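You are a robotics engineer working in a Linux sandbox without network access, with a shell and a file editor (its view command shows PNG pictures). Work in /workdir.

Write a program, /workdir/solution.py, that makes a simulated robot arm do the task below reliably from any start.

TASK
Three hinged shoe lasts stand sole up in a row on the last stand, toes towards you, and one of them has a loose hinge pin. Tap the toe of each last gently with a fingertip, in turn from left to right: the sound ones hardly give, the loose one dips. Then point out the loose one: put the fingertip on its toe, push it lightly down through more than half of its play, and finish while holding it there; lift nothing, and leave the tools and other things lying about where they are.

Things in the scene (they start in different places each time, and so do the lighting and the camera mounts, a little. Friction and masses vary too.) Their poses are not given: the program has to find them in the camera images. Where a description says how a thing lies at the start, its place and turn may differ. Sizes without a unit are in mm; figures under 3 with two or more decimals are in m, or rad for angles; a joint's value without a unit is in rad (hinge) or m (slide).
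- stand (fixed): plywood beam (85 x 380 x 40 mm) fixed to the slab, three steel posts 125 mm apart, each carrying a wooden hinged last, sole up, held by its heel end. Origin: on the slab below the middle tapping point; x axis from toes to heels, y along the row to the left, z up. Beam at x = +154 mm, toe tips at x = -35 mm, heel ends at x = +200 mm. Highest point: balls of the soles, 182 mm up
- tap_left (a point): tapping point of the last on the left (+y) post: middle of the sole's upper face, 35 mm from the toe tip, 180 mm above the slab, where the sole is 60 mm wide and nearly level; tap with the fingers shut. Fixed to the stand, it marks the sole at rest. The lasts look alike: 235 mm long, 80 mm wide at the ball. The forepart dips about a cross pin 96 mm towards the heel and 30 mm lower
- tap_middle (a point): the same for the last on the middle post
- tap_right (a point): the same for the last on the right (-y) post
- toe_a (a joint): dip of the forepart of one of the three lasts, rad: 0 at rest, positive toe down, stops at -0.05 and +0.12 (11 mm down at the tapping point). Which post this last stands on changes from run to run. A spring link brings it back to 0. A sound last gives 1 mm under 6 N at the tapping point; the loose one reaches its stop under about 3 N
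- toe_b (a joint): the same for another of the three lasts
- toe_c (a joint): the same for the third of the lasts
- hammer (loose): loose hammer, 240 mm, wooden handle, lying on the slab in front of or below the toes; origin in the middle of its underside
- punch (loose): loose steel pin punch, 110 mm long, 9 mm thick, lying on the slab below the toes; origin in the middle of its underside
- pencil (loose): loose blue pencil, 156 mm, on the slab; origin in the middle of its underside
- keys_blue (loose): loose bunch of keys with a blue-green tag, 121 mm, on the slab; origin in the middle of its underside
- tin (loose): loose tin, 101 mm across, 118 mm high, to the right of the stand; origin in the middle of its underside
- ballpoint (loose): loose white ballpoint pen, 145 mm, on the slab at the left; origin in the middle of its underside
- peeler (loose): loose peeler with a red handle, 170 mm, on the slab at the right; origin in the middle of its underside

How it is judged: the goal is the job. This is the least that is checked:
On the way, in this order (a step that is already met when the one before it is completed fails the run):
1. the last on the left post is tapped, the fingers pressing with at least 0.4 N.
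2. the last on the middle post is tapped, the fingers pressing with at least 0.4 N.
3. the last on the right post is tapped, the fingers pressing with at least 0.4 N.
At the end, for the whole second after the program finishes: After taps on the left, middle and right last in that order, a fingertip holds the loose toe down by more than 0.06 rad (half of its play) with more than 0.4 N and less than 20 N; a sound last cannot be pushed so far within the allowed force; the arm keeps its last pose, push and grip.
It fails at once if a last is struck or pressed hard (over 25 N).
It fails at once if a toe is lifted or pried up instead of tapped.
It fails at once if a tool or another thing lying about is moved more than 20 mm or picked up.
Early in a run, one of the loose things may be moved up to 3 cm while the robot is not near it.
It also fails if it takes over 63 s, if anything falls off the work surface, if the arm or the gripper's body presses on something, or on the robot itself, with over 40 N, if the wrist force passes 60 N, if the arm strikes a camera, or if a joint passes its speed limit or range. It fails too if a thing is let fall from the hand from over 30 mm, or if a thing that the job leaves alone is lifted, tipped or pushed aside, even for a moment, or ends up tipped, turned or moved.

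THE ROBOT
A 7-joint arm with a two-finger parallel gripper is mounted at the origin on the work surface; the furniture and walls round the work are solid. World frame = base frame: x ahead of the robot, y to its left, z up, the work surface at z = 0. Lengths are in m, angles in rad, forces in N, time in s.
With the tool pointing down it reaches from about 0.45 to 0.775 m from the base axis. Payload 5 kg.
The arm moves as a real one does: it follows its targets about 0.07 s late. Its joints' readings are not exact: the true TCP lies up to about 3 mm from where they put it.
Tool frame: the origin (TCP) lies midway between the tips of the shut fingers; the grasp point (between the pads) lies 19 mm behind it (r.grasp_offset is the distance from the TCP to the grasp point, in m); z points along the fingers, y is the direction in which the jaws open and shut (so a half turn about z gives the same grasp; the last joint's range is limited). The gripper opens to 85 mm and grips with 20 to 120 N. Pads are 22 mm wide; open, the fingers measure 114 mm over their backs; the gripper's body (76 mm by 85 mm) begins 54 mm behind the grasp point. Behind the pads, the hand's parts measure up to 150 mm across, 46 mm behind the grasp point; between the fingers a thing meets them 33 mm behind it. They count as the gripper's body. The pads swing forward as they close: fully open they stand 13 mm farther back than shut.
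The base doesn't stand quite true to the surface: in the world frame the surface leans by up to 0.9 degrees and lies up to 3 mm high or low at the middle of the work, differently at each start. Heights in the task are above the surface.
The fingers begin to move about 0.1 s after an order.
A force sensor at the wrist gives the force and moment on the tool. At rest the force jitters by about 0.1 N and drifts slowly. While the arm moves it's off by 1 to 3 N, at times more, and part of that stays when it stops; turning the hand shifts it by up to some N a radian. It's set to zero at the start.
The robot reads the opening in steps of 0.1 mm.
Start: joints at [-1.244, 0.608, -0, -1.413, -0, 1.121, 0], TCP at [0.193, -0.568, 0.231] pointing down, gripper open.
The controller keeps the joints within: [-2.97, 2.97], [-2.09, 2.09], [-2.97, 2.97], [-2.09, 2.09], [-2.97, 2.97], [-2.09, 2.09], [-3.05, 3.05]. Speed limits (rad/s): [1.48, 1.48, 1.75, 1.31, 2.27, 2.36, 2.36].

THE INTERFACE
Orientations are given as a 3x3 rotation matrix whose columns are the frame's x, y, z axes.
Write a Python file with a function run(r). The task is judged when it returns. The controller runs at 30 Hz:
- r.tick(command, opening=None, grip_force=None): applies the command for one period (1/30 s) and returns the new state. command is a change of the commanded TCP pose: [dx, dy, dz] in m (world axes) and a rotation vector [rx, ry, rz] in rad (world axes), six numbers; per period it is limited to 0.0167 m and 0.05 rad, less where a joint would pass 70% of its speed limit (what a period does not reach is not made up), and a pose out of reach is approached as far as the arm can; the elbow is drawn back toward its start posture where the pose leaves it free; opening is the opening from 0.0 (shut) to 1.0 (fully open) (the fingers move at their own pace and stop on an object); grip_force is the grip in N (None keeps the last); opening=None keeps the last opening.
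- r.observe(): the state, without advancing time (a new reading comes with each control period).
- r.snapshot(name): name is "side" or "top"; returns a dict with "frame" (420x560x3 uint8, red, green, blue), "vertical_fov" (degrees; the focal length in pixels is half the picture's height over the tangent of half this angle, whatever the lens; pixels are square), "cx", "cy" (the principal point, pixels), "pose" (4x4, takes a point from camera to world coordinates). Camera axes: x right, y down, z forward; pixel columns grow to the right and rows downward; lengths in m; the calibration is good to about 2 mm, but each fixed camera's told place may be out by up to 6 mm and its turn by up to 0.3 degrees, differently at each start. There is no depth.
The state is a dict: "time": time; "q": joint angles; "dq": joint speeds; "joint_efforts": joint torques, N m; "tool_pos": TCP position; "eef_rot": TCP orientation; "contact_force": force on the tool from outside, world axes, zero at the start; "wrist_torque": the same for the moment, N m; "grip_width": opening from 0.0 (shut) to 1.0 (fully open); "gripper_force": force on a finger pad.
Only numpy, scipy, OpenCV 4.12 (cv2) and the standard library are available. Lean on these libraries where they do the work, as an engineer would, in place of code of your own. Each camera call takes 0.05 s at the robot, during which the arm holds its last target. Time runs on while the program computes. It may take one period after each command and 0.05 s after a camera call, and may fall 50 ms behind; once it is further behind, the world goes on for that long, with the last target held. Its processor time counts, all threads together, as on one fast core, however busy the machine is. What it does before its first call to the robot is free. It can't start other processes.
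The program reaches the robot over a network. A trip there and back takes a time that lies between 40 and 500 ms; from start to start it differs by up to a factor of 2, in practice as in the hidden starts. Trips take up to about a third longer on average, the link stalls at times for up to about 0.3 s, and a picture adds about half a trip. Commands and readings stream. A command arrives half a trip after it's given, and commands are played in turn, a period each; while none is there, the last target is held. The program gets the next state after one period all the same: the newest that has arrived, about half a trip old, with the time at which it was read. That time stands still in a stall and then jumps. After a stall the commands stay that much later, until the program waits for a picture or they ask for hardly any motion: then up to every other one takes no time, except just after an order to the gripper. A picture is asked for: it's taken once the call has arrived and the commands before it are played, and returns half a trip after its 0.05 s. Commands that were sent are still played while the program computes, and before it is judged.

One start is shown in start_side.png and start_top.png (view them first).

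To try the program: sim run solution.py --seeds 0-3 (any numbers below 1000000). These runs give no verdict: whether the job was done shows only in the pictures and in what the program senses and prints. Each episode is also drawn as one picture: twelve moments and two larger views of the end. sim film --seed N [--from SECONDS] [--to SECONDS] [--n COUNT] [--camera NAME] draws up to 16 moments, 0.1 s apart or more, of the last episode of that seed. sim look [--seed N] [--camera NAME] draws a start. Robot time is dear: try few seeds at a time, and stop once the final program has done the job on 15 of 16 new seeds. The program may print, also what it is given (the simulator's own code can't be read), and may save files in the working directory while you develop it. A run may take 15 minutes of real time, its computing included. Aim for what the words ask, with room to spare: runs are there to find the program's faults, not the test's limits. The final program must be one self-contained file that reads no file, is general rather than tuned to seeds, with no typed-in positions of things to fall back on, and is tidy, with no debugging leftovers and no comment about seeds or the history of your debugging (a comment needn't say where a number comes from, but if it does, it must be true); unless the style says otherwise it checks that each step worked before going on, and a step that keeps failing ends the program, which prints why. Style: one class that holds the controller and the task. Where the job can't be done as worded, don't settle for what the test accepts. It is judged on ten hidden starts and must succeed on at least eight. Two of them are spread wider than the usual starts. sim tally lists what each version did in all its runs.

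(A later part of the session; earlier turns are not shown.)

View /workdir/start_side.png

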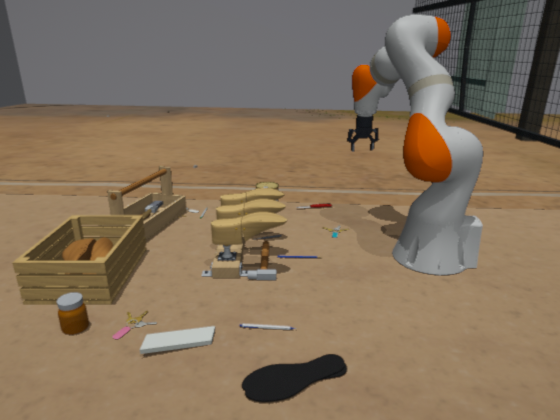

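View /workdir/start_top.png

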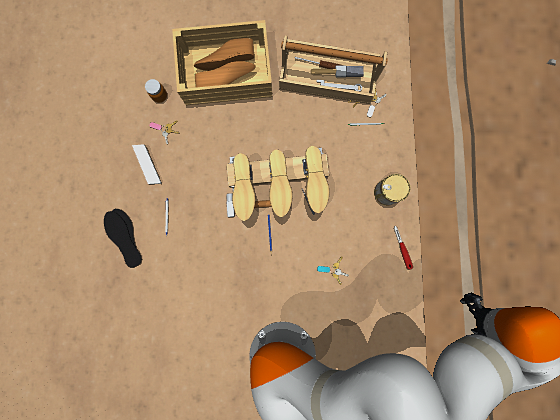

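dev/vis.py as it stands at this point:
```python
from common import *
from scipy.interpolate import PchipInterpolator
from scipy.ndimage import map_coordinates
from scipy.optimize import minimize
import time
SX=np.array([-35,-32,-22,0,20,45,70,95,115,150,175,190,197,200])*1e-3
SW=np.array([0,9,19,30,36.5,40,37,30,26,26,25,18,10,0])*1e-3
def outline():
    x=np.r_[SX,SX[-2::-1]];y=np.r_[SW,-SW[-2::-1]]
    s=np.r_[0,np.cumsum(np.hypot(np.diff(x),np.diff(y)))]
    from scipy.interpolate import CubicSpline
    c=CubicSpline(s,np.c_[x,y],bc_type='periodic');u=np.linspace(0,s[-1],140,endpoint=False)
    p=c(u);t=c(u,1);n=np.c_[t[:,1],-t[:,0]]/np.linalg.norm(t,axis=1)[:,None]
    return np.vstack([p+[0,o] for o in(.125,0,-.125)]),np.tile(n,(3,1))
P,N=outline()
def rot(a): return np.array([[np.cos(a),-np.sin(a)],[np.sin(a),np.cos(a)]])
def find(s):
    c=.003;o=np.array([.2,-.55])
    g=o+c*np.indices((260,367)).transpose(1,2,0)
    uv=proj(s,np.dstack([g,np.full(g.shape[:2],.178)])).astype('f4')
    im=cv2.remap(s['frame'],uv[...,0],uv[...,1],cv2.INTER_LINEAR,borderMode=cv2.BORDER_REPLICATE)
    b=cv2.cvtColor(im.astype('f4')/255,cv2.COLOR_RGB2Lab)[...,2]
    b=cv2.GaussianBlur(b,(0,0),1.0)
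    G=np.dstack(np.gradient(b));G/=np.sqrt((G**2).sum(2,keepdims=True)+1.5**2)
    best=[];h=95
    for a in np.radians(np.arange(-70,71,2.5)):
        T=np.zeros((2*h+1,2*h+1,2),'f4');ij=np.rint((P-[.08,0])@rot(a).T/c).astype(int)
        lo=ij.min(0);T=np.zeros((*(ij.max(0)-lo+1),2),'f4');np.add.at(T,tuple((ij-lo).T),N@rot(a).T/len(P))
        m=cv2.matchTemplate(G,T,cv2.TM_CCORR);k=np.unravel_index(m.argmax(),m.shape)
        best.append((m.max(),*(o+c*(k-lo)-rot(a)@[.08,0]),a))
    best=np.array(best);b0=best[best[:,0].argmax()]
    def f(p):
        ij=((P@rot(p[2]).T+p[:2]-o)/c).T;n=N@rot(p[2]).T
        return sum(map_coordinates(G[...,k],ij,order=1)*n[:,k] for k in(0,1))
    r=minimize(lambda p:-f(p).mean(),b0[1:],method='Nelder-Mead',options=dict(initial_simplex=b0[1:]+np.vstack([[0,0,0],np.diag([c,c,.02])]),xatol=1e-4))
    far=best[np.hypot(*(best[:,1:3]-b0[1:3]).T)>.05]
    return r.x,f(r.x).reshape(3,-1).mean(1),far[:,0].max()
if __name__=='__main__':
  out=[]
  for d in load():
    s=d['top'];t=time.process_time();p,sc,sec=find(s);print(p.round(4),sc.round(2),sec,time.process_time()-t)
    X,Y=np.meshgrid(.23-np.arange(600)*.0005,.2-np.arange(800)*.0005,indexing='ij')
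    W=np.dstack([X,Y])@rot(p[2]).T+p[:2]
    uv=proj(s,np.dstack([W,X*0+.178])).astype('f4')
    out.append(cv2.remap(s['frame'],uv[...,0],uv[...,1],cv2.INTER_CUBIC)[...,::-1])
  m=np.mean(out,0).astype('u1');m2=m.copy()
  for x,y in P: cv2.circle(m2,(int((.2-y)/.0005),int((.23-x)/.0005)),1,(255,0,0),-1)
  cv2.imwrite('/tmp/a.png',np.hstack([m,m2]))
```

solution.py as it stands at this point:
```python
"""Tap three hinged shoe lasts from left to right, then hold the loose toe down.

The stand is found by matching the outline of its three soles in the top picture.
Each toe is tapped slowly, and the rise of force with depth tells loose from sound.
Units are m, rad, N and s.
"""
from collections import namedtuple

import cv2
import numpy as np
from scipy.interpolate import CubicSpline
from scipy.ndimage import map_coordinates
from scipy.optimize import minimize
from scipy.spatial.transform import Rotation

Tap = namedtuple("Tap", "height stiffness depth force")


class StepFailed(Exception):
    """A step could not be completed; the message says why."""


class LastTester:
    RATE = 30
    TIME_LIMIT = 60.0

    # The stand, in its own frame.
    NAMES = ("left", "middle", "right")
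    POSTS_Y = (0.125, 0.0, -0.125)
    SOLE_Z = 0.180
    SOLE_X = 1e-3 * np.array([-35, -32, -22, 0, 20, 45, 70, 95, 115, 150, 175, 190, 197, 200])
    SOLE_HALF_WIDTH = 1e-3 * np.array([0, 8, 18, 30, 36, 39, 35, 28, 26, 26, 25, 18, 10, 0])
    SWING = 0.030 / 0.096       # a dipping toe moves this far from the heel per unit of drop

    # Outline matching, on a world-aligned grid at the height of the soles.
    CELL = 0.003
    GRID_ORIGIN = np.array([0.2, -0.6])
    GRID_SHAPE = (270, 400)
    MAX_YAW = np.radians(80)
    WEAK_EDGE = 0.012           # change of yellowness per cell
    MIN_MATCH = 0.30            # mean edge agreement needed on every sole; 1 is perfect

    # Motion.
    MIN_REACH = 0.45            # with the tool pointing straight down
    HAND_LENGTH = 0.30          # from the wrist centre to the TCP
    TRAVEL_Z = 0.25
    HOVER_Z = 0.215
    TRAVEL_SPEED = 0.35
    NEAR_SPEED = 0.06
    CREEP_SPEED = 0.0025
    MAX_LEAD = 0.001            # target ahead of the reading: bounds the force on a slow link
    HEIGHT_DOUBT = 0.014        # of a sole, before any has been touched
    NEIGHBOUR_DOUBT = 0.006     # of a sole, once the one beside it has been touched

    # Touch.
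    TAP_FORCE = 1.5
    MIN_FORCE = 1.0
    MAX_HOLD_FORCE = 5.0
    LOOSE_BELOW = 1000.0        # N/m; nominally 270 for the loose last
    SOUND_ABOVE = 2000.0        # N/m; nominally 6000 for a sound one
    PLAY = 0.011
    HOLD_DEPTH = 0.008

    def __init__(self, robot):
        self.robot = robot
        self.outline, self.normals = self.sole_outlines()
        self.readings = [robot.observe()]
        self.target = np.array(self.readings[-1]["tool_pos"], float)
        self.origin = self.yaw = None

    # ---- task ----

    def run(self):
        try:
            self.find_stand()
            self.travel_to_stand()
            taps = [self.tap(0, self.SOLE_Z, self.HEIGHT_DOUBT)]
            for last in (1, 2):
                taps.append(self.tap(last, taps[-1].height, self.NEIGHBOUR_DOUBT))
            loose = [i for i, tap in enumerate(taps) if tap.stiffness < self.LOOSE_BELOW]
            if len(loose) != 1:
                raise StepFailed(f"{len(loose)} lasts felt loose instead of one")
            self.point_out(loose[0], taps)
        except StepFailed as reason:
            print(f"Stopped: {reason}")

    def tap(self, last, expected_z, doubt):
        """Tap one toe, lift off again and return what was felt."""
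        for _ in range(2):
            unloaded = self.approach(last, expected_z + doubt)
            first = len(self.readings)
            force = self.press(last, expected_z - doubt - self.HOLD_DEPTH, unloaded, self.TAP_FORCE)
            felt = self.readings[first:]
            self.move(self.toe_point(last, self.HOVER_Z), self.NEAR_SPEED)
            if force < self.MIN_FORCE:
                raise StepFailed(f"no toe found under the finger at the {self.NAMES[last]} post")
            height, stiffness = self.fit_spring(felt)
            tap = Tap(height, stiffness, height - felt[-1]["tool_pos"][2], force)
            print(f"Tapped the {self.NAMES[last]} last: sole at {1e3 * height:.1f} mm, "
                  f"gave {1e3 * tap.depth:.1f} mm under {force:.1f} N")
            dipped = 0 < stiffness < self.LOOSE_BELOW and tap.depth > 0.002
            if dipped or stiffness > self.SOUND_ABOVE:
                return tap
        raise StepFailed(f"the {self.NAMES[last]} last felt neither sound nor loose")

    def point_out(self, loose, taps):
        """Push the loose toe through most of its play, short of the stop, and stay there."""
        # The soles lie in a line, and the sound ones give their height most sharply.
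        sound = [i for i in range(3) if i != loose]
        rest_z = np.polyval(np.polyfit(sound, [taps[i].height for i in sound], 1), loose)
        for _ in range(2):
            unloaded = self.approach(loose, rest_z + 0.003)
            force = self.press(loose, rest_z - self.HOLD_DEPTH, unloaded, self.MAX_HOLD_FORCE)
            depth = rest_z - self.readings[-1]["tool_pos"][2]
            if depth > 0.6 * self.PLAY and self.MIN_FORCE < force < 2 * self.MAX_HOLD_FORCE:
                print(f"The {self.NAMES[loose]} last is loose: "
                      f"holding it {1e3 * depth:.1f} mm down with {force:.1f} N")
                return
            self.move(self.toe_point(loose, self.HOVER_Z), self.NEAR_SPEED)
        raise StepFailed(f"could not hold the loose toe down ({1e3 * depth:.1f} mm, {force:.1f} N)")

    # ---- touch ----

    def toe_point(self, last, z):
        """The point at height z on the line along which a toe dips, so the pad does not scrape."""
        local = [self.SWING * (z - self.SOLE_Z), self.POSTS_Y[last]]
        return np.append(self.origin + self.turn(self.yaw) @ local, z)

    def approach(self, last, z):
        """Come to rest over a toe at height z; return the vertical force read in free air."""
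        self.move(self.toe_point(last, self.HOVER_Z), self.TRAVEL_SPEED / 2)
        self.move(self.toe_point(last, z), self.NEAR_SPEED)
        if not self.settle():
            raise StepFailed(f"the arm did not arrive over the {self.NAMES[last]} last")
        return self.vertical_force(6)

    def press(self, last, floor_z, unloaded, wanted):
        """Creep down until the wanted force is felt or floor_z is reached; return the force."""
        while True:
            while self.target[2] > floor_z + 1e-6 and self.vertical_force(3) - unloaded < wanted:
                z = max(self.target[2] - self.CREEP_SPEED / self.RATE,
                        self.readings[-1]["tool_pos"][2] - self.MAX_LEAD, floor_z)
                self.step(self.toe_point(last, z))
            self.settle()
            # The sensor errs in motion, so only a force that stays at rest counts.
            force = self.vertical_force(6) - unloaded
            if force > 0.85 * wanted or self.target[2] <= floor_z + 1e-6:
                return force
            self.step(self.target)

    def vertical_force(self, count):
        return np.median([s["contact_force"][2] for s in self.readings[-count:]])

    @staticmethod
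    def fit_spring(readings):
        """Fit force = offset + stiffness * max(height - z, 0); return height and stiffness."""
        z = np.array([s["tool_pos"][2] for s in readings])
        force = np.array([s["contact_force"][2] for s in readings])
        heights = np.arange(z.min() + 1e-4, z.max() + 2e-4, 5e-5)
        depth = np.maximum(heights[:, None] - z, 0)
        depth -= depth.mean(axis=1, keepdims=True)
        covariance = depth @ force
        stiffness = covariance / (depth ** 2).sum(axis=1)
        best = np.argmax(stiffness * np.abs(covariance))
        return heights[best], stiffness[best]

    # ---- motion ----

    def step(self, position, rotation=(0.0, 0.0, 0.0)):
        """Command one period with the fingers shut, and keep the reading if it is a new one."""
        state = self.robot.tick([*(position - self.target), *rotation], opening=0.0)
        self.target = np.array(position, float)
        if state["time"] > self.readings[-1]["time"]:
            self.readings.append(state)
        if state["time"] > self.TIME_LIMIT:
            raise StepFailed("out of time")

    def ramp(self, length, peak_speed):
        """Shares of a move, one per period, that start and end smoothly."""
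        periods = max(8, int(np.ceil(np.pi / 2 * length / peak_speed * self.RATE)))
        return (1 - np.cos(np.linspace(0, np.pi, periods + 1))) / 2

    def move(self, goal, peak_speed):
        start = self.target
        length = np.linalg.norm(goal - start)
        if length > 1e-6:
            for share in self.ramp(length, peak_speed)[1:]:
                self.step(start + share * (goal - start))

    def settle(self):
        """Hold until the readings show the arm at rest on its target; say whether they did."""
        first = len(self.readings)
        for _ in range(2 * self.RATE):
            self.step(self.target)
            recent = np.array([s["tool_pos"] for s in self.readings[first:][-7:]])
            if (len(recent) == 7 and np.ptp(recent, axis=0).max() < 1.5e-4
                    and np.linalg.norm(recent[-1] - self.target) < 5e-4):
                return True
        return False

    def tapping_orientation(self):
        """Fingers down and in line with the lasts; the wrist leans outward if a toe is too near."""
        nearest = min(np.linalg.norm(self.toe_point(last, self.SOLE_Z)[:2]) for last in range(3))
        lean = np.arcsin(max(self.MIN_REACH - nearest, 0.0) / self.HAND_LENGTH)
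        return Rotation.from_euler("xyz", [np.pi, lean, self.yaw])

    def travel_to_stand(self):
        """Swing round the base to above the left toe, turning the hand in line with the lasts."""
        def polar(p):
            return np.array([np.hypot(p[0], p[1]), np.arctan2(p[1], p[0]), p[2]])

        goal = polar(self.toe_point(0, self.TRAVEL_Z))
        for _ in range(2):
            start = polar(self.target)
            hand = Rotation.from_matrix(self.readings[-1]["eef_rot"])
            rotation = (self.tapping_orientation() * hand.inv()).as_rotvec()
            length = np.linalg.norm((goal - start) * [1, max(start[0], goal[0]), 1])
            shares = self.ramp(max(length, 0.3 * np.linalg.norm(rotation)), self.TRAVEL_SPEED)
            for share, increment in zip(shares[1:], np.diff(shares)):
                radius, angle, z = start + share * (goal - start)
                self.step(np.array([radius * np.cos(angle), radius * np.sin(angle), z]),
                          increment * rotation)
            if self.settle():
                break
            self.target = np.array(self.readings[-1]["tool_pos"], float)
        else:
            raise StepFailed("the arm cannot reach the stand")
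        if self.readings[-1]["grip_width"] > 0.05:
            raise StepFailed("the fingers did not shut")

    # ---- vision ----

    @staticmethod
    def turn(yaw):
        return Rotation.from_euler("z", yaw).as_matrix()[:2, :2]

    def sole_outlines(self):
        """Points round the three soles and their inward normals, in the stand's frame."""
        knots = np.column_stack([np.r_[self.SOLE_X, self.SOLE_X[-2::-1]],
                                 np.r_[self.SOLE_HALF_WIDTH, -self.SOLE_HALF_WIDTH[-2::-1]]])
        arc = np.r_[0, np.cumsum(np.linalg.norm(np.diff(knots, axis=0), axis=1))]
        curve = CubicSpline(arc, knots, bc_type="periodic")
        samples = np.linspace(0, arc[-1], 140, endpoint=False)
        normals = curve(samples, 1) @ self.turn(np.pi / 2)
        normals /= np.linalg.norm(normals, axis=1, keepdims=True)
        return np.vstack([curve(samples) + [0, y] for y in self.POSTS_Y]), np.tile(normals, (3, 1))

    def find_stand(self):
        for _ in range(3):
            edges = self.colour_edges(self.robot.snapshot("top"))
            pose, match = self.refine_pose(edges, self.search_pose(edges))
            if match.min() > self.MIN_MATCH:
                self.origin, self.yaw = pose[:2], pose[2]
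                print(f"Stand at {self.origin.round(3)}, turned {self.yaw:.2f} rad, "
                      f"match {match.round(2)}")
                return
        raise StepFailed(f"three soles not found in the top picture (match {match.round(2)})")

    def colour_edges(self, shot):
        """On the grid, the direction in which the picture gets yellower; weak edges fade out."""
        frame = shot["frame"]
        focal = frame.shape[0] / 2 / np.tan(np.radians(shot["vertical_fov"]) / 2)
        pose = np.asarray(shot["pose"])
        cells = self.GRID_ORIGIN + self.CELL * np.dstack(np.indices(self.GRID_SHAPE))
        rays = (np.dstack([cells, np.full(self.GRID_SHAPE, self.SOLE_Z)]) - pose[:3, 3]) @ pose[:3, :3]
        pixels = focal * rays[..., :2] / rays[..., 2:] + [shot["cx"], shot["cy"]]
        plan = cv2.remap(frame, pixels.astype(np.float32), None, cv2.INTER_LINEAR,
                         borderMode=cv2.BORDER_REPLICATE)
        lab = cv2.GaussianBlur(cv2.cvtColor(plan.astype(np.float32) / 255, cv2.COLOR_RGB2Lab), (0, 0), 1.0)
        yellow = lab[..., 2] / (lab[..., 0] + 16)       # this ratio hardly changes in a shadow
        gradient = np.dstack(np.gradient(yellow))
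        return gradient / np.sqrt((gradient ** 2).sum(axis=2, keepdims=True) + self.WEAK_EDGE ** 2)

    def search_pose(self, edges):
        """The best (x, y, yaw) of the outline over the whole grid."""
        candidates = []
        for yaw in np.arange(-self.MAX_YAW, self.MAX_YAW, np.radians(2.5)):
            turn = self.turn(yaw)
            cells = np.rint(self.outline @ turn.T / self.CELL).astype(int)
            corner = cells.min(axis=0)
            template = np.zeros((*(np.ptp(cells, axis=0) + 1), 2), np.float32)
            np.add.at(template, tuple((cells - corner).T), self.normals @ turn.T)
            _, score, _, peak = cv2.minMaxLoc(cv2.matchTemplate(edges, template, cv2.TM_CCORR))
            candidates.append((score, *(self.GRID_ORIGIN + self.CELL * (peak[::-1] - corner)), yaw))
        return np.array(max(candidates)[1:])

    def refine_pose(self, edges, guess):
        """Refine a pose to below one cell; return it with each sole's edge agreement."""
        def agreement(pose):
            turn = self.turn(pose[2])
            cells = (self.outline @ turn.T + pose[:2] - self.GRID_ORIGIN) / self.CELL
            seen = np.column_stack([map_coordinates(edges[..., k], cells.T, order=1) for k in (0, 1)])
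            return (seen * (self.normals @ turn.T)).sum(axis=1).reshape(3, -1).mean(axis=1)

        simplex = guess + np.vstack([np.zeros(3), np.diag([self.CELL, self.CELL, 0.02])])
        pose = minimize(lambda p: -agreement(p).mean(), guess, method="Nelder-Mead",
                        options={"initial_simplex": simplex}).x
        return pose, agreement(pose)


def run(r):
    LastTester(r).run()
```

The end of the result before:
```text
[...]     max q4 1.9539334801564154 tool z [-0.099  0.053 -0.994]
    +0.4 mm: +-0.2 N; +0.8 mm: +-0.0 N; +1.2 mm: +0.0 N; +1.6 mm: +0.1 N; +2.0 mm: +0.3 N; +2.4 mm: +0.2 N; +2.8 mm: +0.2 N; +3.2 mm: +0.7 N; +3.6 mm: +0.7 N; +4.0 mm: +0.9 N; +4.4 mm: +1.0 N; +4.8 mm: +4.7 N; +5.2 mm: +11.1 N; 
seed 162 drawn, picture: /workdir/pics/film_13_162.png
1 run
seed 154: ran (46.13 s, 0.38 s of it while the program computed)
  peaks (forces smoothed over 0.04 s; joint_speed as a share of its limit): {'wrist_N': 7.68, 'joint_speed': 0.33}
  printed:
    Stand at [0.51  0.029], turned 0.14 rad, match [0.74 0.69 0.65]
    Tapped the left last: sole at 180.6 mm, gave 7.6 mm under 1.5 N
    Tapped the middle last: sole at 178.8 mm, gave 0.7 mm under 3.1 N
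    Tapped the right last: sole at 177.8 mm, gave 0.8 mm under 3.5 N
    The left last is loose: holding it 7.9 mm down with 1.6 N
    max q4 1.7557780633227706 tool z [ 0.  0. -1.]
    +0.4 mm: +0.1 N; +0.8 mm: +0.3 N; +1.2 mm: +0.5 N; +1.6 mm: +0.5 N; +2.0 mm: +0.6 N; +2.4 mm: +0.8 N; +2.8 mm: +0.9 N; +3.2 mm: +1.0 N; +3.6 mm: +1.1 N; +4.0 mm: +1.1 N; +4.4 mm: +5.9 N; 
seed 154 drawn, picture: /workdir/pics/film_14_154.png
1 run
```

```bash
cd /workdir; sed -i 's/HOLD_DEPTH = 0.008/HOLD_DEPTH = 0.009/; s/MAX_HOLD_FORCE = 5.0/MAX_HOLD_FORCE = 4.0/; s/depth > 0.6 \* self.PLAY and self.MIN_FORCE < force < 2 \* self.MAX_HOLD_FORCE/depth > 0.65 * self.PLAY and self.MIN_FORCE < force < self.MAX_FORCE/; s/MAX_HOLD_FORCE = 4.0/STOP_FORCE = 4.0            # more than this means the loose toe has met its stop\n    MAX_FORCE = 15.0/; s/unloaded, self.MAX_HOLD_FORCE)/unloaded, self.STOP_FORCE)/' solution.py; grep -n "FORCE" solution.py; sim run solution.py --seeds 2000-2007
```

```text
56:    TAP_FORCE = 1.5
57:    MIN_FORCE = 1.0
58:    STOP_FORCE = 4.0            # more than this means the loose toe has met its stop
59:    MAX_FORCE = 15.0
93:            force = self.press(last, expected_z - doubt - self.HOLD_DEPTH, unloaded, self.TAP_FORCE)
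96:            if force < self.MIN_FORCE:
114:            force = self.press(loose, rest_z - self.HOLD_DEPTH, unloaded, self.STOP_FORCE)
116:            if depth > 0.65 * self.PLAY and self.MIN_FORCE < force < self.MAX_FORCE:
seed 2000: ran (37.65 s, 0.42 s of it while the program computed)
  peaks (forces smoothed over 0.04 s; joint_speed as a share of its limit): {'wrist_N': 6.01, 'joint_speed': 0.34}
  printed:
    Stand at [0.54  0.162], turned 0.08 rad, match [0.79 0.8  0.83]
    Tapped the left last: sole at 180.2 mm, gave 3.9 mm under 1.8 N
    Tapped the middle last: sole at 181.7 mm, gave 0.7 mm under 3.9 N
    Tapped the right last: sole at 183.0 mm, gave 0.9 mm under 5.9 N
    The left last is loose: holding it 8.9 mm down with 2.4 N
seed 2001: ran (39.5 s, 0.42 s of it while the program computed)
  peaks (forces smoothed over 0.04 s; joint_speed as a share of its limit): {'wrist_N': 7.16, 'joint_speed': 0.32}
  printed:
    Stand at [0.539 0.005], turned 0.42 rad, match [0.72 0.73 0.74]
    Tapped the left last: sole at 177.0 mm, gave 4.5 mm under 1.6 N
    Tapped the middle last: sole at 178.7 mm, gave 0.7 mm under 3.9 N
    Tapped the right last: sole at 180.4 mm, gave 0.6 mm under 3.9 N
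    The left last is loose: holding it 8.9 mm down with 2.9 N
seed 2002: ran (36.22 s, 0.38 s of it while the program computed)
  peaks (forces smoothed over 0.04 s; joint_speed as a share of its limit): {'wrist_N': 6.35, 'joint_speed': 0.34}
  printed:
    Stand at [0.472 0.124], turned -0.03 rad, match [0.81 0.78 0.83]
    Tapped the left last: sole at 182.6 mm, gave 0.8 mm under 4.7 N
    Tapped the middle last: sole at 182.3 mm, gave 0.7 mm under 4.2 N
    Tapped the right last: sole at 183.1 mm, gave 7.3 mm under 1.7 N
    The right last is loose: holding it 8.9 mm down with 2.3 N
seed 2003: ran (42.03 s, 0.38 s of it while the program computed)
  peaks (forces smoothed over 0.04 s; joint_speed as a share of its limit): {'wrist_N': 5.0, 'joint_speed': 0.3}
  printed:
    Stand at [0.479 0.034], turned 0.48 rad, match [0.67 0.66 0.69]
    Tapped the left last: sole at 177.9 mm, gave 9.7 mm under 1.9 N
    Tapped the middle last: sole at 177.8 mm, gave 0.9 mm under 4.0 N
    Tapped the right last: sole at 178.9 mm, gave 1.0 mm under 4.9 N
    The left last is loose: holding it 8.9 mm down with 1.8 N
seed 2004: ran (37.18 s, 0.42 s of it while the program computed)
  peaks (forces smoothed over 0.04 s; joint_speed as a share of its limit): {'wrist_N': 7.04, 'joint_speed': 0.31}
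  printed:
    Stand at [ 0.463 -0.031], turned 0.05 rad, match [0.8  0.78 0.83]
    Tapped the left last: sole at 182.9 mm, gave 1.0 mm under 6.9 N
    Tapped the middle last: sole at 182.9 mm, gave 6.0 mm under 1.7 N
    Tapped the right last: sole at 182.4 mm, gave 0.6 mm under 3.9 N
    The middle last is loose: holding it 8.9 mm down with 2.7 N
seed 2005: ran (37.35 s, 0.38 s of it while the program computed)
  peaks (forces smoothed over 0.04 s; joint_speed as a share of its limit): {'wrist_N': 4.35, 'joint_speed': 0.34}
  printed:
    Stand at [0.534 0.104], turned 0.27 rad, match [0.8  0.79 0.85]
    Tapped the left last: sole at 182.8 mm, gave 0.6 mm under 3.8 N
    Tapped the middle last: sole at 182.0 mm, gave 6.3 mm under 1.4 N
    Tapped the right last: sole at 180.6 mm, gave 0.8 mm under 4.3 N
    The middle last is loose: holding it 8.9 mm down with 2.4 N
seed 2006: ran (37.13 s, 0.41 s of it while the program computed)
  peaks (forces smoothed over 0.04 s; joint_speed as a share of its limit): {'wrist_N': 3.69, 'joint_speed': 0.35}
  printed:
    Stand at [0.532 0.049], turned -0.39 rad, match [0.83 0.84 0.82]
    Tapped the left last: sole at 179.0 mm, gave 0.6 mm under 3.7 N
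    Tapped the middle last: sole at 178.7 mm, gave 3.7 mm under 1.5 N
    Tapped the right last: sole at 178.5 mm, gave 0.5 mm under 3.4 N
    The middle last is loose: holding it 8.9 mm down with 2.6 N
seed 2007: ran (38.48 s, 0.42 s of it while the program computed)
  peaks (forces smoothed over 0.04 s; joint_speed as a share of its limit): {'wrist_N': 6.22, 'joint_speed': 0.32}
  printed:
    Stand at [ 0.467 -0.058], turned -0.11 rad, match [0.74 0.75 0.73]
    Tapped the left last: sole at 181.0 mm, gave 0.7 mm under 4.1 N
    Tapped the middle last: sole at 179.6 mm, gave 6.2 mm under 1.6 N
    Tapped the right last: sole at 178.7 mm, gave 1.0 mm under 5.9 N
    The middle last is loose: holding it 8.9 mm down with 2.1 N
seed 2000 drawn, picture: /workdir/pics/film_22_2000.png
seed 2001 drawn, picture: /workdir/pics/film_22_2001.png
seed 2002 drawn, picture: /workdir/pics/film_22_2002.png
seed 2003 drawn, picture: /workdir/pics/film_22_2003.png
seed 2004 drawn, picture: /workdir/pics/film_22_2004.png
seed 2005 drawn, picture: /workdir/pics/film_22_2005.png
seed 2006 drawn, picture: /workdir/pics/film_22_2006.png
seed 2007 drawn, picture: /workdir/pics/film_22_2007.png
8 run
```

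```bash
cd /workdir; cat > dev/ends.py <<'E'
import cv2,numpy as np,sys
o=[]
for f in sys.argv[1:]:
    im=cv2.imread(f)[675:,600:];c=cv2.resize(im[160:300,200:380],None,fx=2.6,fy=2.6,interpolation=cv2.INTER_CUBIC);c=cv2.convertScaleAbs(c,alpha=1.3);cv2.putText(c,f[-8:-4],(5,20),0,.7,(255,255,255),2);o.append(c)
cv2.imwrite('/tmp/a.png',np.vstack([np.hstack(o[i:i+4]) for i in range(0,len(o),4)]))
E
python3 dev/ends.py pics/film_22_200?.png
```

View /tmp/a.png

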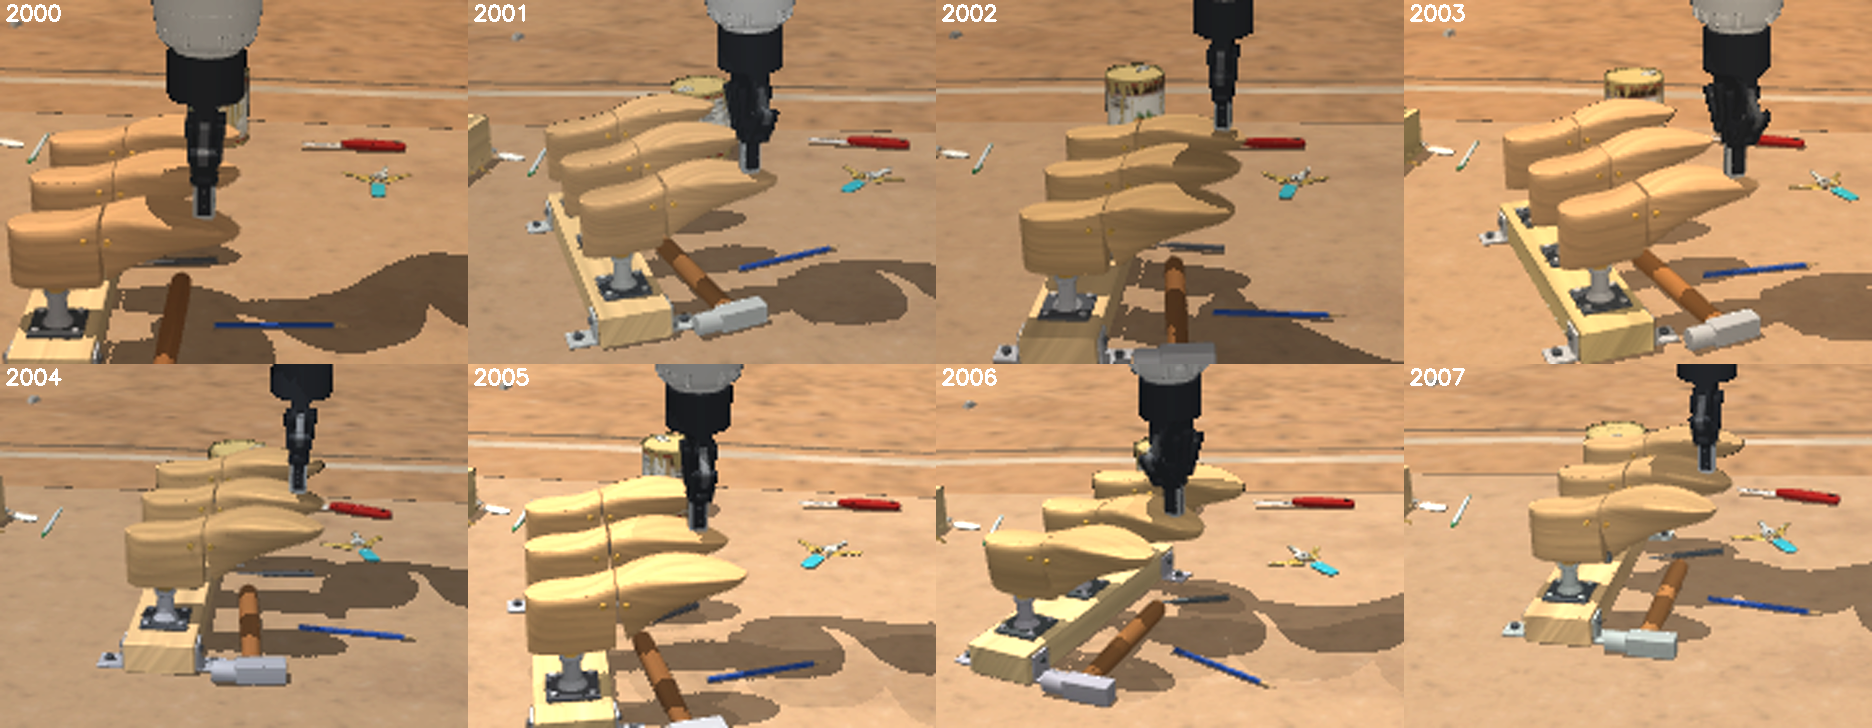

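```bash
cd /workdir; python3 -c "
import cv2,numpy as np
a=cv2.imread('pics/film_22_2002.png')[675:,600:];b=cv2.imread('pics/film_22_2003.png')[675:,600:]
cv2.imwrite('/tmp/a.png',cv2.convertScaleAbs(cv2.resize(np.hstack([a[180:260,235:345],b[190:270,250:360]]),None,fx=8,fy=8,interpolation=cv2.INTER_CUBIC),alpha=1.4))"
```

View /tmp/a.png

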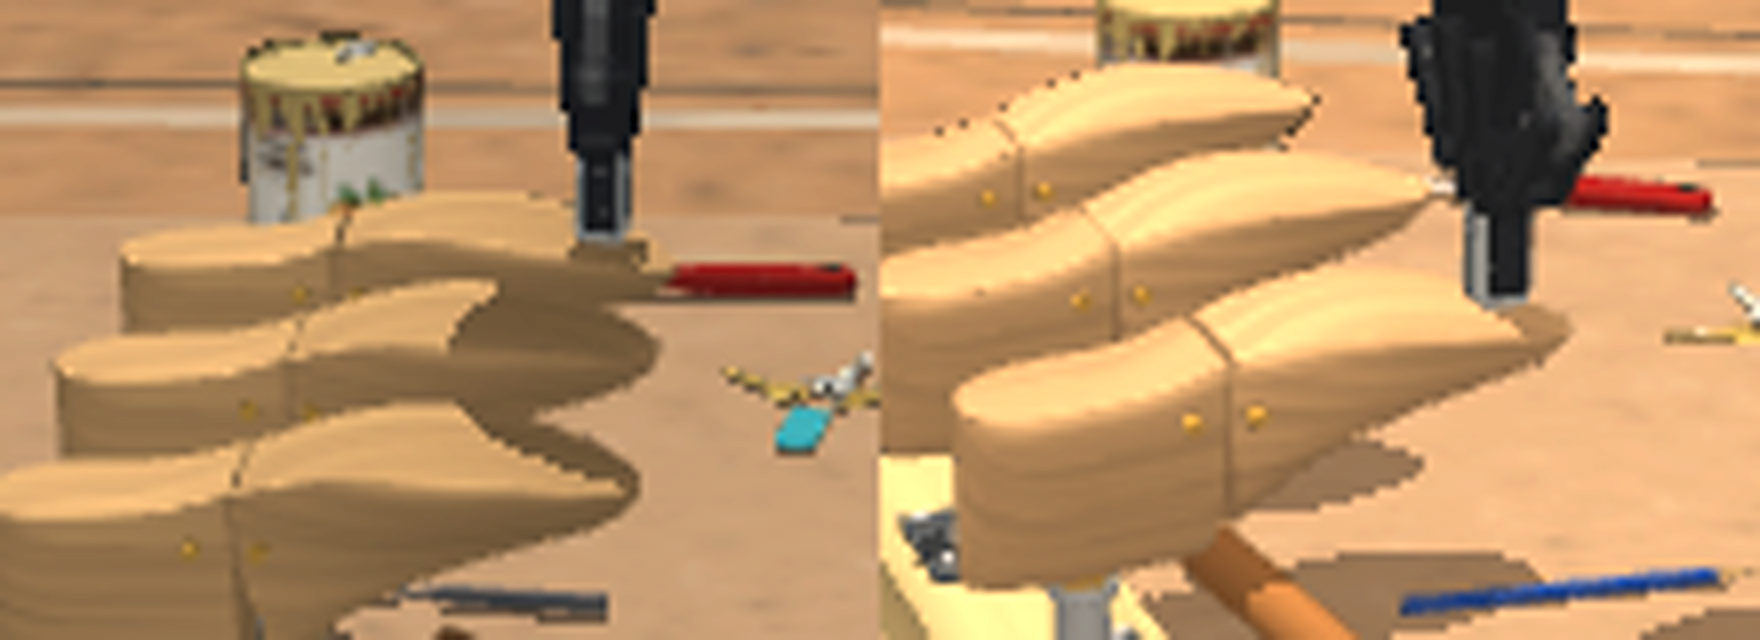

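```bash
cd /workdir; sim run solution.py --seeds 2008-2015 | grep -v drawn; python3 dev/ends.py $(ls pics/film_*_2008.png pics/film_*_2009.png pics/film_*_201?.png); sim tally; ls pics | grep 2015
```

View /tmp/a.png

```bash
cd /workdir; sed -n 20,175p solution.py
```

```text
seed 2008: ran (39.16 s, 0.4 s of it while the program computed)
  peaks (forces smoothed over 0.04 s; joint_speed as a share of its limit): {'wrist_N': 6.26, 'joint_speed': 0.31}
  printed:
    Stand at [ 0.451 -0.082], turned -0.13 rad, match [0.65 0.78 0.78]
    Tapped the left last: sole at 178.7 mm, gave 0.7 mm under 4.5 N
    Tapped the middle last: sole at 179.0 mm, gave 6.9 mm under 1.7 N
    Tapped the right last: sole at 177.8 mm, gave 1.1 mm under 5.8 N
    The middle last is loose: holding it 8.9 mm down with 2.1 N
seed 2009: ran (38.33 s, 0.39 s of it while the program computed)
  peaks (forces smoothed over 0.04 s; joint_speed as a share of its limit): {'wrist_N': 6.23, 'joint_speed': 0.34}
  printed:
    Stand at [0.485 0.003], turned -0.60 rad, match [0.77 0.81 0.85]
    Tapped the left last: sole at 182.0 mm, gave 6.6 mm under 1.6 N
    Tapped the middle last: sole at 181.3 mm, gave 1.2 mm under 5.0 N
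    Tapped the right last: sole at 180.8 mm, gave 0.8 mm under 2.9 N
    The left last is loose: holding it 8.9 mm down with 2.1 N
seed 2010: ran (41.21 s, 0.32 s of it while the program computed)
  peaks (forces smoothed over 0.04 s; joint_speed as a share of its limit): {'wrist_N': 6.04, 'joint_speed': 0.34}
  printed:
    Stand at [0.572 0.044], turned -0.01 rad, match [0.76 0.77 0.8 ]
    Tapped the left last: sole at 178.2 mm, gave 6.7 mm under 1.9 N
    Tapped the middle last: sole at 177.8 mm, gave 1.0 mm under 4.0 N
    Tapped the right last: sole at 177.3 mm, gave 0.9 mm under 4.1 N
    The left last is loose: holding it 8.9 mm down with 1.8 N
seed 2011: ran (38.41 s, 0.42 s of it while the program computed)
  peaks (forces smoothed over 0.04 s; joint_speed as a share of its limit): {'wrist_N': 3.92, 'joint_speed': 0.32}
  printed:
    Stand at [0.525 0.14 ], turned 0.65 rad, match [0.66 0.59 0.75]
    Tapped the left last: sole at 183.2 mm, gave 5.6 mm under 1.4 N
    Tapped the middle last: sole at 181.0 mm, gave 0.6 mm under 3.8 N
    Tapped the right last: sole at 179.8 mm, gave 0.6 mm under 3.7 N
    The left last is loose: holding it 8.9 mm down with 2.3 N
seed 2012: ran (38.27 s, 0.37 s of it while the program computed)
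  peaks (forces smoothed over 0.04 s; joint_speed as a share of its limit): {'wrist_N': 4.63, 'joint_speed': 0.34}
  printed:
    Stand at [0.529 0.137], turned -0.12 rad, match [0.78 0.82 0.83]
    Tapped the left last: sole at 178.0 mm, gave 0.7 mm under 3.4 N
    Tapped the middle last: sole at 179.4 mm, gave 6.4 mm under 1.7 N
    Tapped the right last: sole at 179.8 mm, gave 0.7 mm under 3.2 N
    The middle last is loose: holding it 8.9 mm down with 2.3 N
seed 2013: ran (37.44 s, 0.43 s of it while the program computed)
  peaks (forces smoothed over 0.04 s; joint_speed as a share of its limit): {'wrist_N': 5.15, 'joint_speed': 0.31}
  printed:
    Stand at [0.485 0.003], turned 0.25 rad, match [0.76 0.77 0.81]
    Tapped the left last: sole at 182.7 mm, gave 4.5 mm under 1.6 N
    Tapped the middle last: sole at 182.6 mm, gave 0.8 mm under 4.6 N
    Tapped the right last: sole at 182.9 mm, gave 0.7 mm under 4.3 N
    The left last is loose: holding it 8.9 mm down with 2.6 N
seed 2014: ran (38.98 s, 0.35 s of it while the program computed)
  peaks (forces smoothed over 0.04 s; joint_speed as a share of its limit): {'wrist_N': 5.48, 'joint_speed': 0.35}
  printed:
    Stand at [0.462 0.164], turned -0.10 rad, match [0.7  0.7  0.77]
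    Tapped the left last: sole at 184.1 mm, gave 0.9 mm under 5.6 N
    Tapped the middle last: sole at 182.2 mm, gave 7.6 mm under 1.5 N
    Tapped the right last: sole at 180.1 mm, gave 0.7 mm under 3.6 N
    The middle last is loose: holding it 8.9 mm down with 2.5 N
seed 2015: ran (36.14 s, 0.32 s of it while the program computed)
  peaks (forces smoothed over 0.04 s; joint_speed as a share of its limit): {'wrist_N': 4.89, 'joint_speed': 0.34}
  printed:
    Stand at [0.528 0.099], turned 0.26 rad, match [0.75 0.77 0.81]
    Tapped the left last: sole at 175.9 mm, gave 0.7 mm under 4.9 N
    Tapped the middle last: sole at 177.5 mm, gave 0.6 mm under 3.8 N
    Tapped the right last: sole at 178.5 mm, gave 3.7 mm under 1.5 N
    The right last is loose: holding it 8.9 mm down with 2.5 N
8 run
version 1, dev/grab.py: 7 runs, on seeds 1-7; peak wrist force 0 N, highest fall 0 mm, largest shift of a thing to be left alone 0 mm
version 2, dev/probe.py: 1 runs, on seeds 5; peak wrist force 9 N, highest fall 0 mm, largest shift of a thing to be left alone 0 mm
version 3, dev/logged.py: 4 runs, on seeds 1-4; peak wrist force 6 N, highest fall 0 mm, largest shift of a thing to be left alone 0 mm
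version 4, dev/stop.py: 2 runs, on seeds 154,162; peak wrist force 13 N, highest fall 0 mm, largest shift of a thing to be left alone 0 mm
version 5, solution.py as it stands: 16 runs, on seeds 2000-2015; peak wrist force 7 N, highest fall 0 mm, largest shift of a thing to be left alone 0 mm
film_30_2015.png
```

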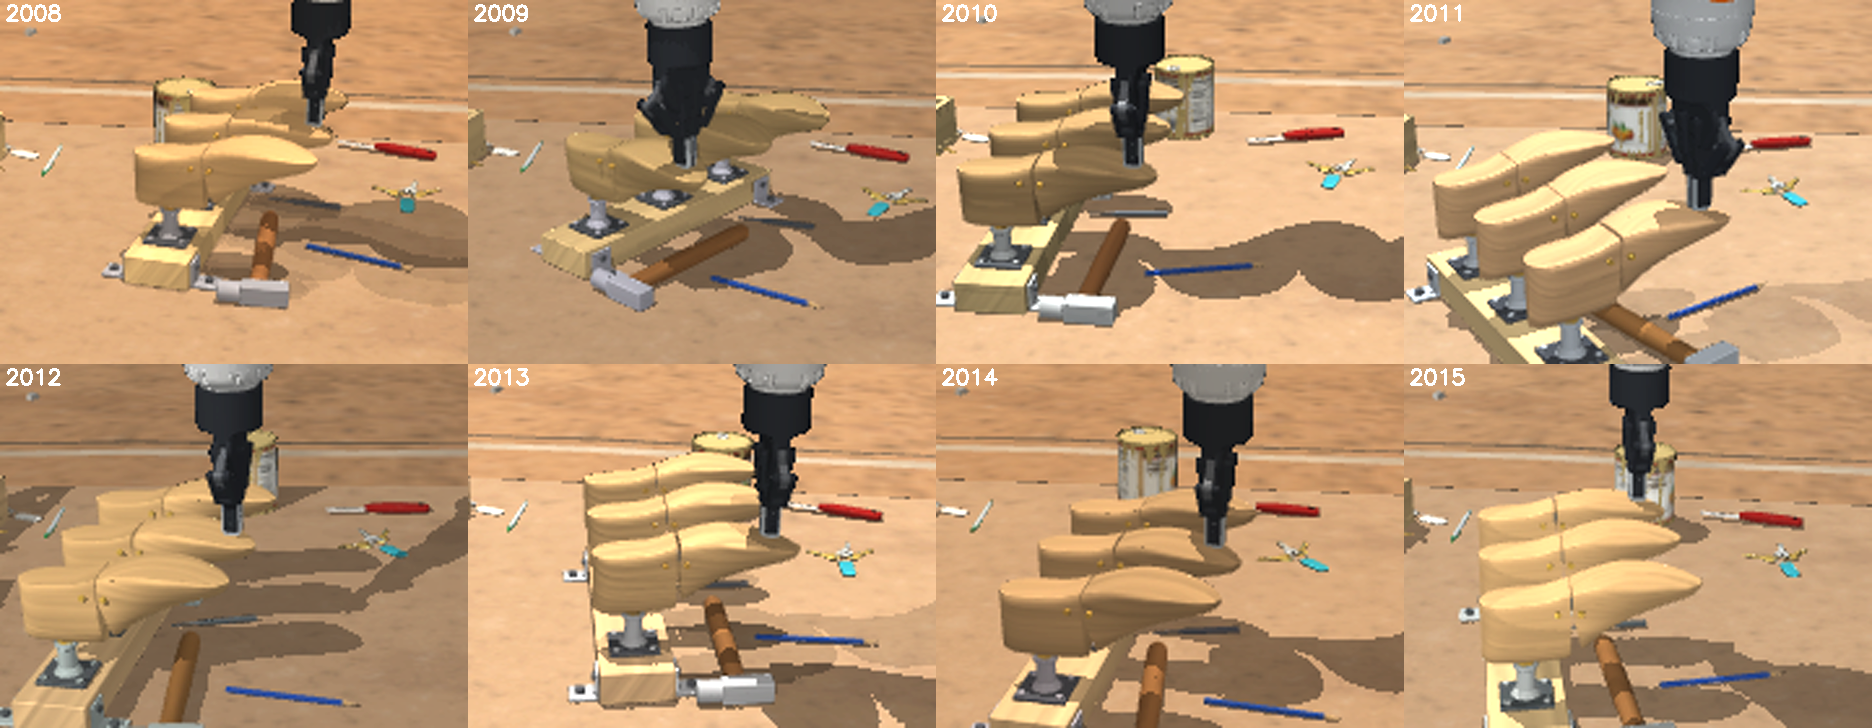

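```text
    """A step could not be completed; the message says why."""


class LastTester:
    RATE = 30
    TIME_LIMIT = 60.0

    # The stand, in its own frame.
    NAMES = ("left", "middle", "right")
    POSTS_Y = (0.125, 0.0, -0.125)
    SOLE_Z = 0.180
    SOLE_X = 1e-3 * np.array([-35, -32, -22, 0, 20, 45, 70, 95, 115, 150, 175, 190, 197, 200])
    SOLE_HALF_WIDTH = 1e-3 * np.array([0, 8, 18, 30, 36, 39, 35, 28, 26, 26, 25, 18, 10, 0])
    SWING = 0.030 / 0.096       # a dipping toe moves this far from the heel per unit of drop

    # Outline matching, on a world-aligned grid at the height of the soles.
    CELL = 0.003
    GRID_ORIGIN = np.array([0.2, -0.6])
    GRID_SHAPE = (270, 400)
    MAX_YAW = np.radians(80)
    WEAK_EDGE = 0.012           # change of yellowness per cell
    MIN_MATCH = 0.30            # mean edge agreement needed on every sole; 1 is perfect

    # Motion.
    MIN_REACH = 0.45            # with the tool pointing straight down
    HAND_LENGTH = 0.30          # from the wrist centre to the TCP
    TRAVEL_Z = 0.25
    HOVER_Z = 0.215
    TRAVEL_SPEED = 0.35
    NEAR_SPEED = 0.06
    CREEP_SPEED = 0.0025
    MAX_LEAD = 0.001            # target ahead of the reading: bounds the force on a slow link
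    HEIGHT_DOUBT = 0.014        # of a sole, before any has been touched
    NEIGHBOUR_DOUBT = 0.006     # of a sole, once the one beside it has been touched

    # Touch.
    TAP_FORCE = 1.5
    MIN_FORCE = 1.0
    STOP_FORCE = 4.0            # more than this means the loose toe has met its stop
    MAX_FORCE = 15.0
    LOOSE_BELOW = 1000.0        # N/m; nominally 270 for the loose last
    SOUND_ABOVE = 2000.0        # N/m; nominally 6000 for a sound one
    PLAY = 0.011
    HOLD_DEPTH = 0.009

    def __init__(self, robot):
        self.robot = robot
        self.outline, self.normals = self.sole_outlines()
        self.readings = [robot.observe()]
        self.target = np.array(self.readings[-1]["tool_pos"], float)
        self.origin = self.yaw = None

    # ---- task ----

    def run(self):
        try:
            self.find_stand()
            self.travel_to_stand()
            taps = [self.tap(0, self.SOLE_Z, self.HEIGHT_DOUBT)]
            for last in (1, 2):
                taps.append(self.tap(last, taps[-1].height, self.NEIGHBOUR_DOUBT))
            loose = [i for i, tap in enumerate(taps) if tap.stiffness < self.LOOSE_BELOW]
            if len(loose) != 1:
                raise StepFailed(f"{len(loose)} lasts felt loose instead of one")
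            self.point_out(loose[0], taps)
        except StepFailed as reason:
            print(f"Stopped: {reason}")

    def tap(self, last, expected_z, doubt):
        """Tap one toe, lift off again and return what was felt."""
        for _ in range(2):
            unloaded = self.approach(last, expected_z + doubt)
            first = len(self.readings)
            force = self.press(last, expected_z - doubt - self.HOLD_DEPTH, unloaded, self.TAP_FORCE)
            felt = self.readings[first:]
            self.move(self.toe_point(last, self.HOVER_Z), self.NEAR_SPEED)
            if force < self.MIN_FORCE:
                raise StepFailed(f"no toe found under the finger at the {self.NAMES[last]} post")
            height, stiffness = self.fit_spring(felt)
            tap = Tap(height, stiffness, height - felt[-1]["tool_pos"][2], force)
            print(f"Tapped the {self.NAMES[last]} last: sole at {1e3 * height:.1f} mm, "
                  f"gave {1e3 * tap.depth:.1f} mm under {force:.1f} N")
            dipped = 0 < stiffness < self.LOOSE_BELOW and tap.depth > 0.002
            if dipped or stiffness > self.SOUND_ABOVE:
                return tap
        raise StepFailed(f"the {self.NAMES[last]} last felt neither sound nor loose")

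    def point_out(self, loose, taps):
        """Push the loose toe through most of its play, short of the stop, and stay there."""
        # The soles lie in a line, and the sound ones give their height most sharply.
        sound = [i for i in range(3) if i != loose]
        rest_z = np.polyval(np.polyfit(sound, [taps[i].height for i in sound], 1), loose)
        for _ in range(2):
            unloaded = self.approach(loose, rest_z + 0.003)
            force = self.press(loose, rest_z - self.HOLD_DEPTH, unloaded, self.STOP_FORCE)
            depth = rest_z - self.readings[-1]["tool_pos"][2]
            if depth > 0.65 * self.PLAY and self.MIN_FORCE < force < self.MAX_FORCE:
                print(f"The {self.NAMES[loose]} last is loose: "
                      f"holding it {1e3 * depth:.1f} mm down with {force:.1f} N")
                return
            self.move(self.toe_point(loose, self.HOVER_Z), self.NEAR_SPEED)
        raise StepFailed(f"could not hold the loose toe down ({1e3 * depth:.1f} mm, {force:.1f} N)")

    # ---- touch ----

    def toe_point(self, last, z):
        """The point at height z on the line along which a toe dips, so the pad does not scrape."""
        local = [self.SWING * (z - self.SOLE_Z), self.POSTS_Y[last]]
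        return np.append(self.origin + self.turn(self.yaw) @ local, z)

    def approach(self, last, z):
        """Come to rest over a toe at height z; return the vertical force read in free air."""
        self.move(self.toe_point(last, self.HOVER_Z), self.TRAVEL_SPEED / 2)
        self.move(self.toe_point(last, z), self.NEAR_SPEED)
        if not self.settle():
            raise StepFailed(f"the arm did not arrive over the {self.NAMES[last]} last")
        return self.vertical_force(6)

    def press(self, last, floor_z, unloaded, wanted):
        """Creep down until the wanted force is felt or floor_z is reached; return the force."""
        while True:
            while self.target[2] > floor_z + 1e-6 and self.vertical_force(3) - unloaded < wanted:
                z = max(self.target[2] - self.CREEP_SPEED / self.RATE,
                        self.readings[-1]["tool_pos"][2] - self.MAX_LEAD, floor_z)
                self.step(self.toe_point(last, z))
            self.settle()
            # The sensor errs in motion, so only a force that stays at rest counts.
            force = self.vertical_force(6) - unloaded
            if force > 0.85 * wanted or self.target[2] <= floor_z + 1e-6:
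                return force
            self.step(self.target)

    def vertical_force(self, count):
        return np.median([s["contact_force"][2] for s in self.readings[-count:]])

    @staticmethod
    def fit_spring(readings):
        """Fit force = offset + stiffness * max(height - z, 0); return height and stiffness."""
        z = np.array([s["tool_pos"][2] for s in readings])
        force = np.array([s["contact_force"][2] for s in readings])
        heights = np.arange(z.min() + 1e-4, z.max() + 2e-4, 5e-5)
        depth = np.maximum(heights[:, None] - z, 0)
        depth -= depth.mean(axis=1, keepdims=True)
        covariance = depth @ force
        stiffness = covariance / (depth ** 2).sum(axis=1)
        best = np.argmax(stiffness * np.abs(covariance))
        return heights[best], stiffness[best]

    # ---- motion ----

    def step(self, position, rotation=(0.0, 0.0, 0.0)):
        """Command one period with the fingers shut, and keep the reading if it is a new one."""
        state = self.robot.tick([*(position - self.target), *rotation], opening=0.0)
        self.target = np.array(position, float)
        if state["time"] > self.readings[-1]["time"]:
            self.readings.append(state)
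```

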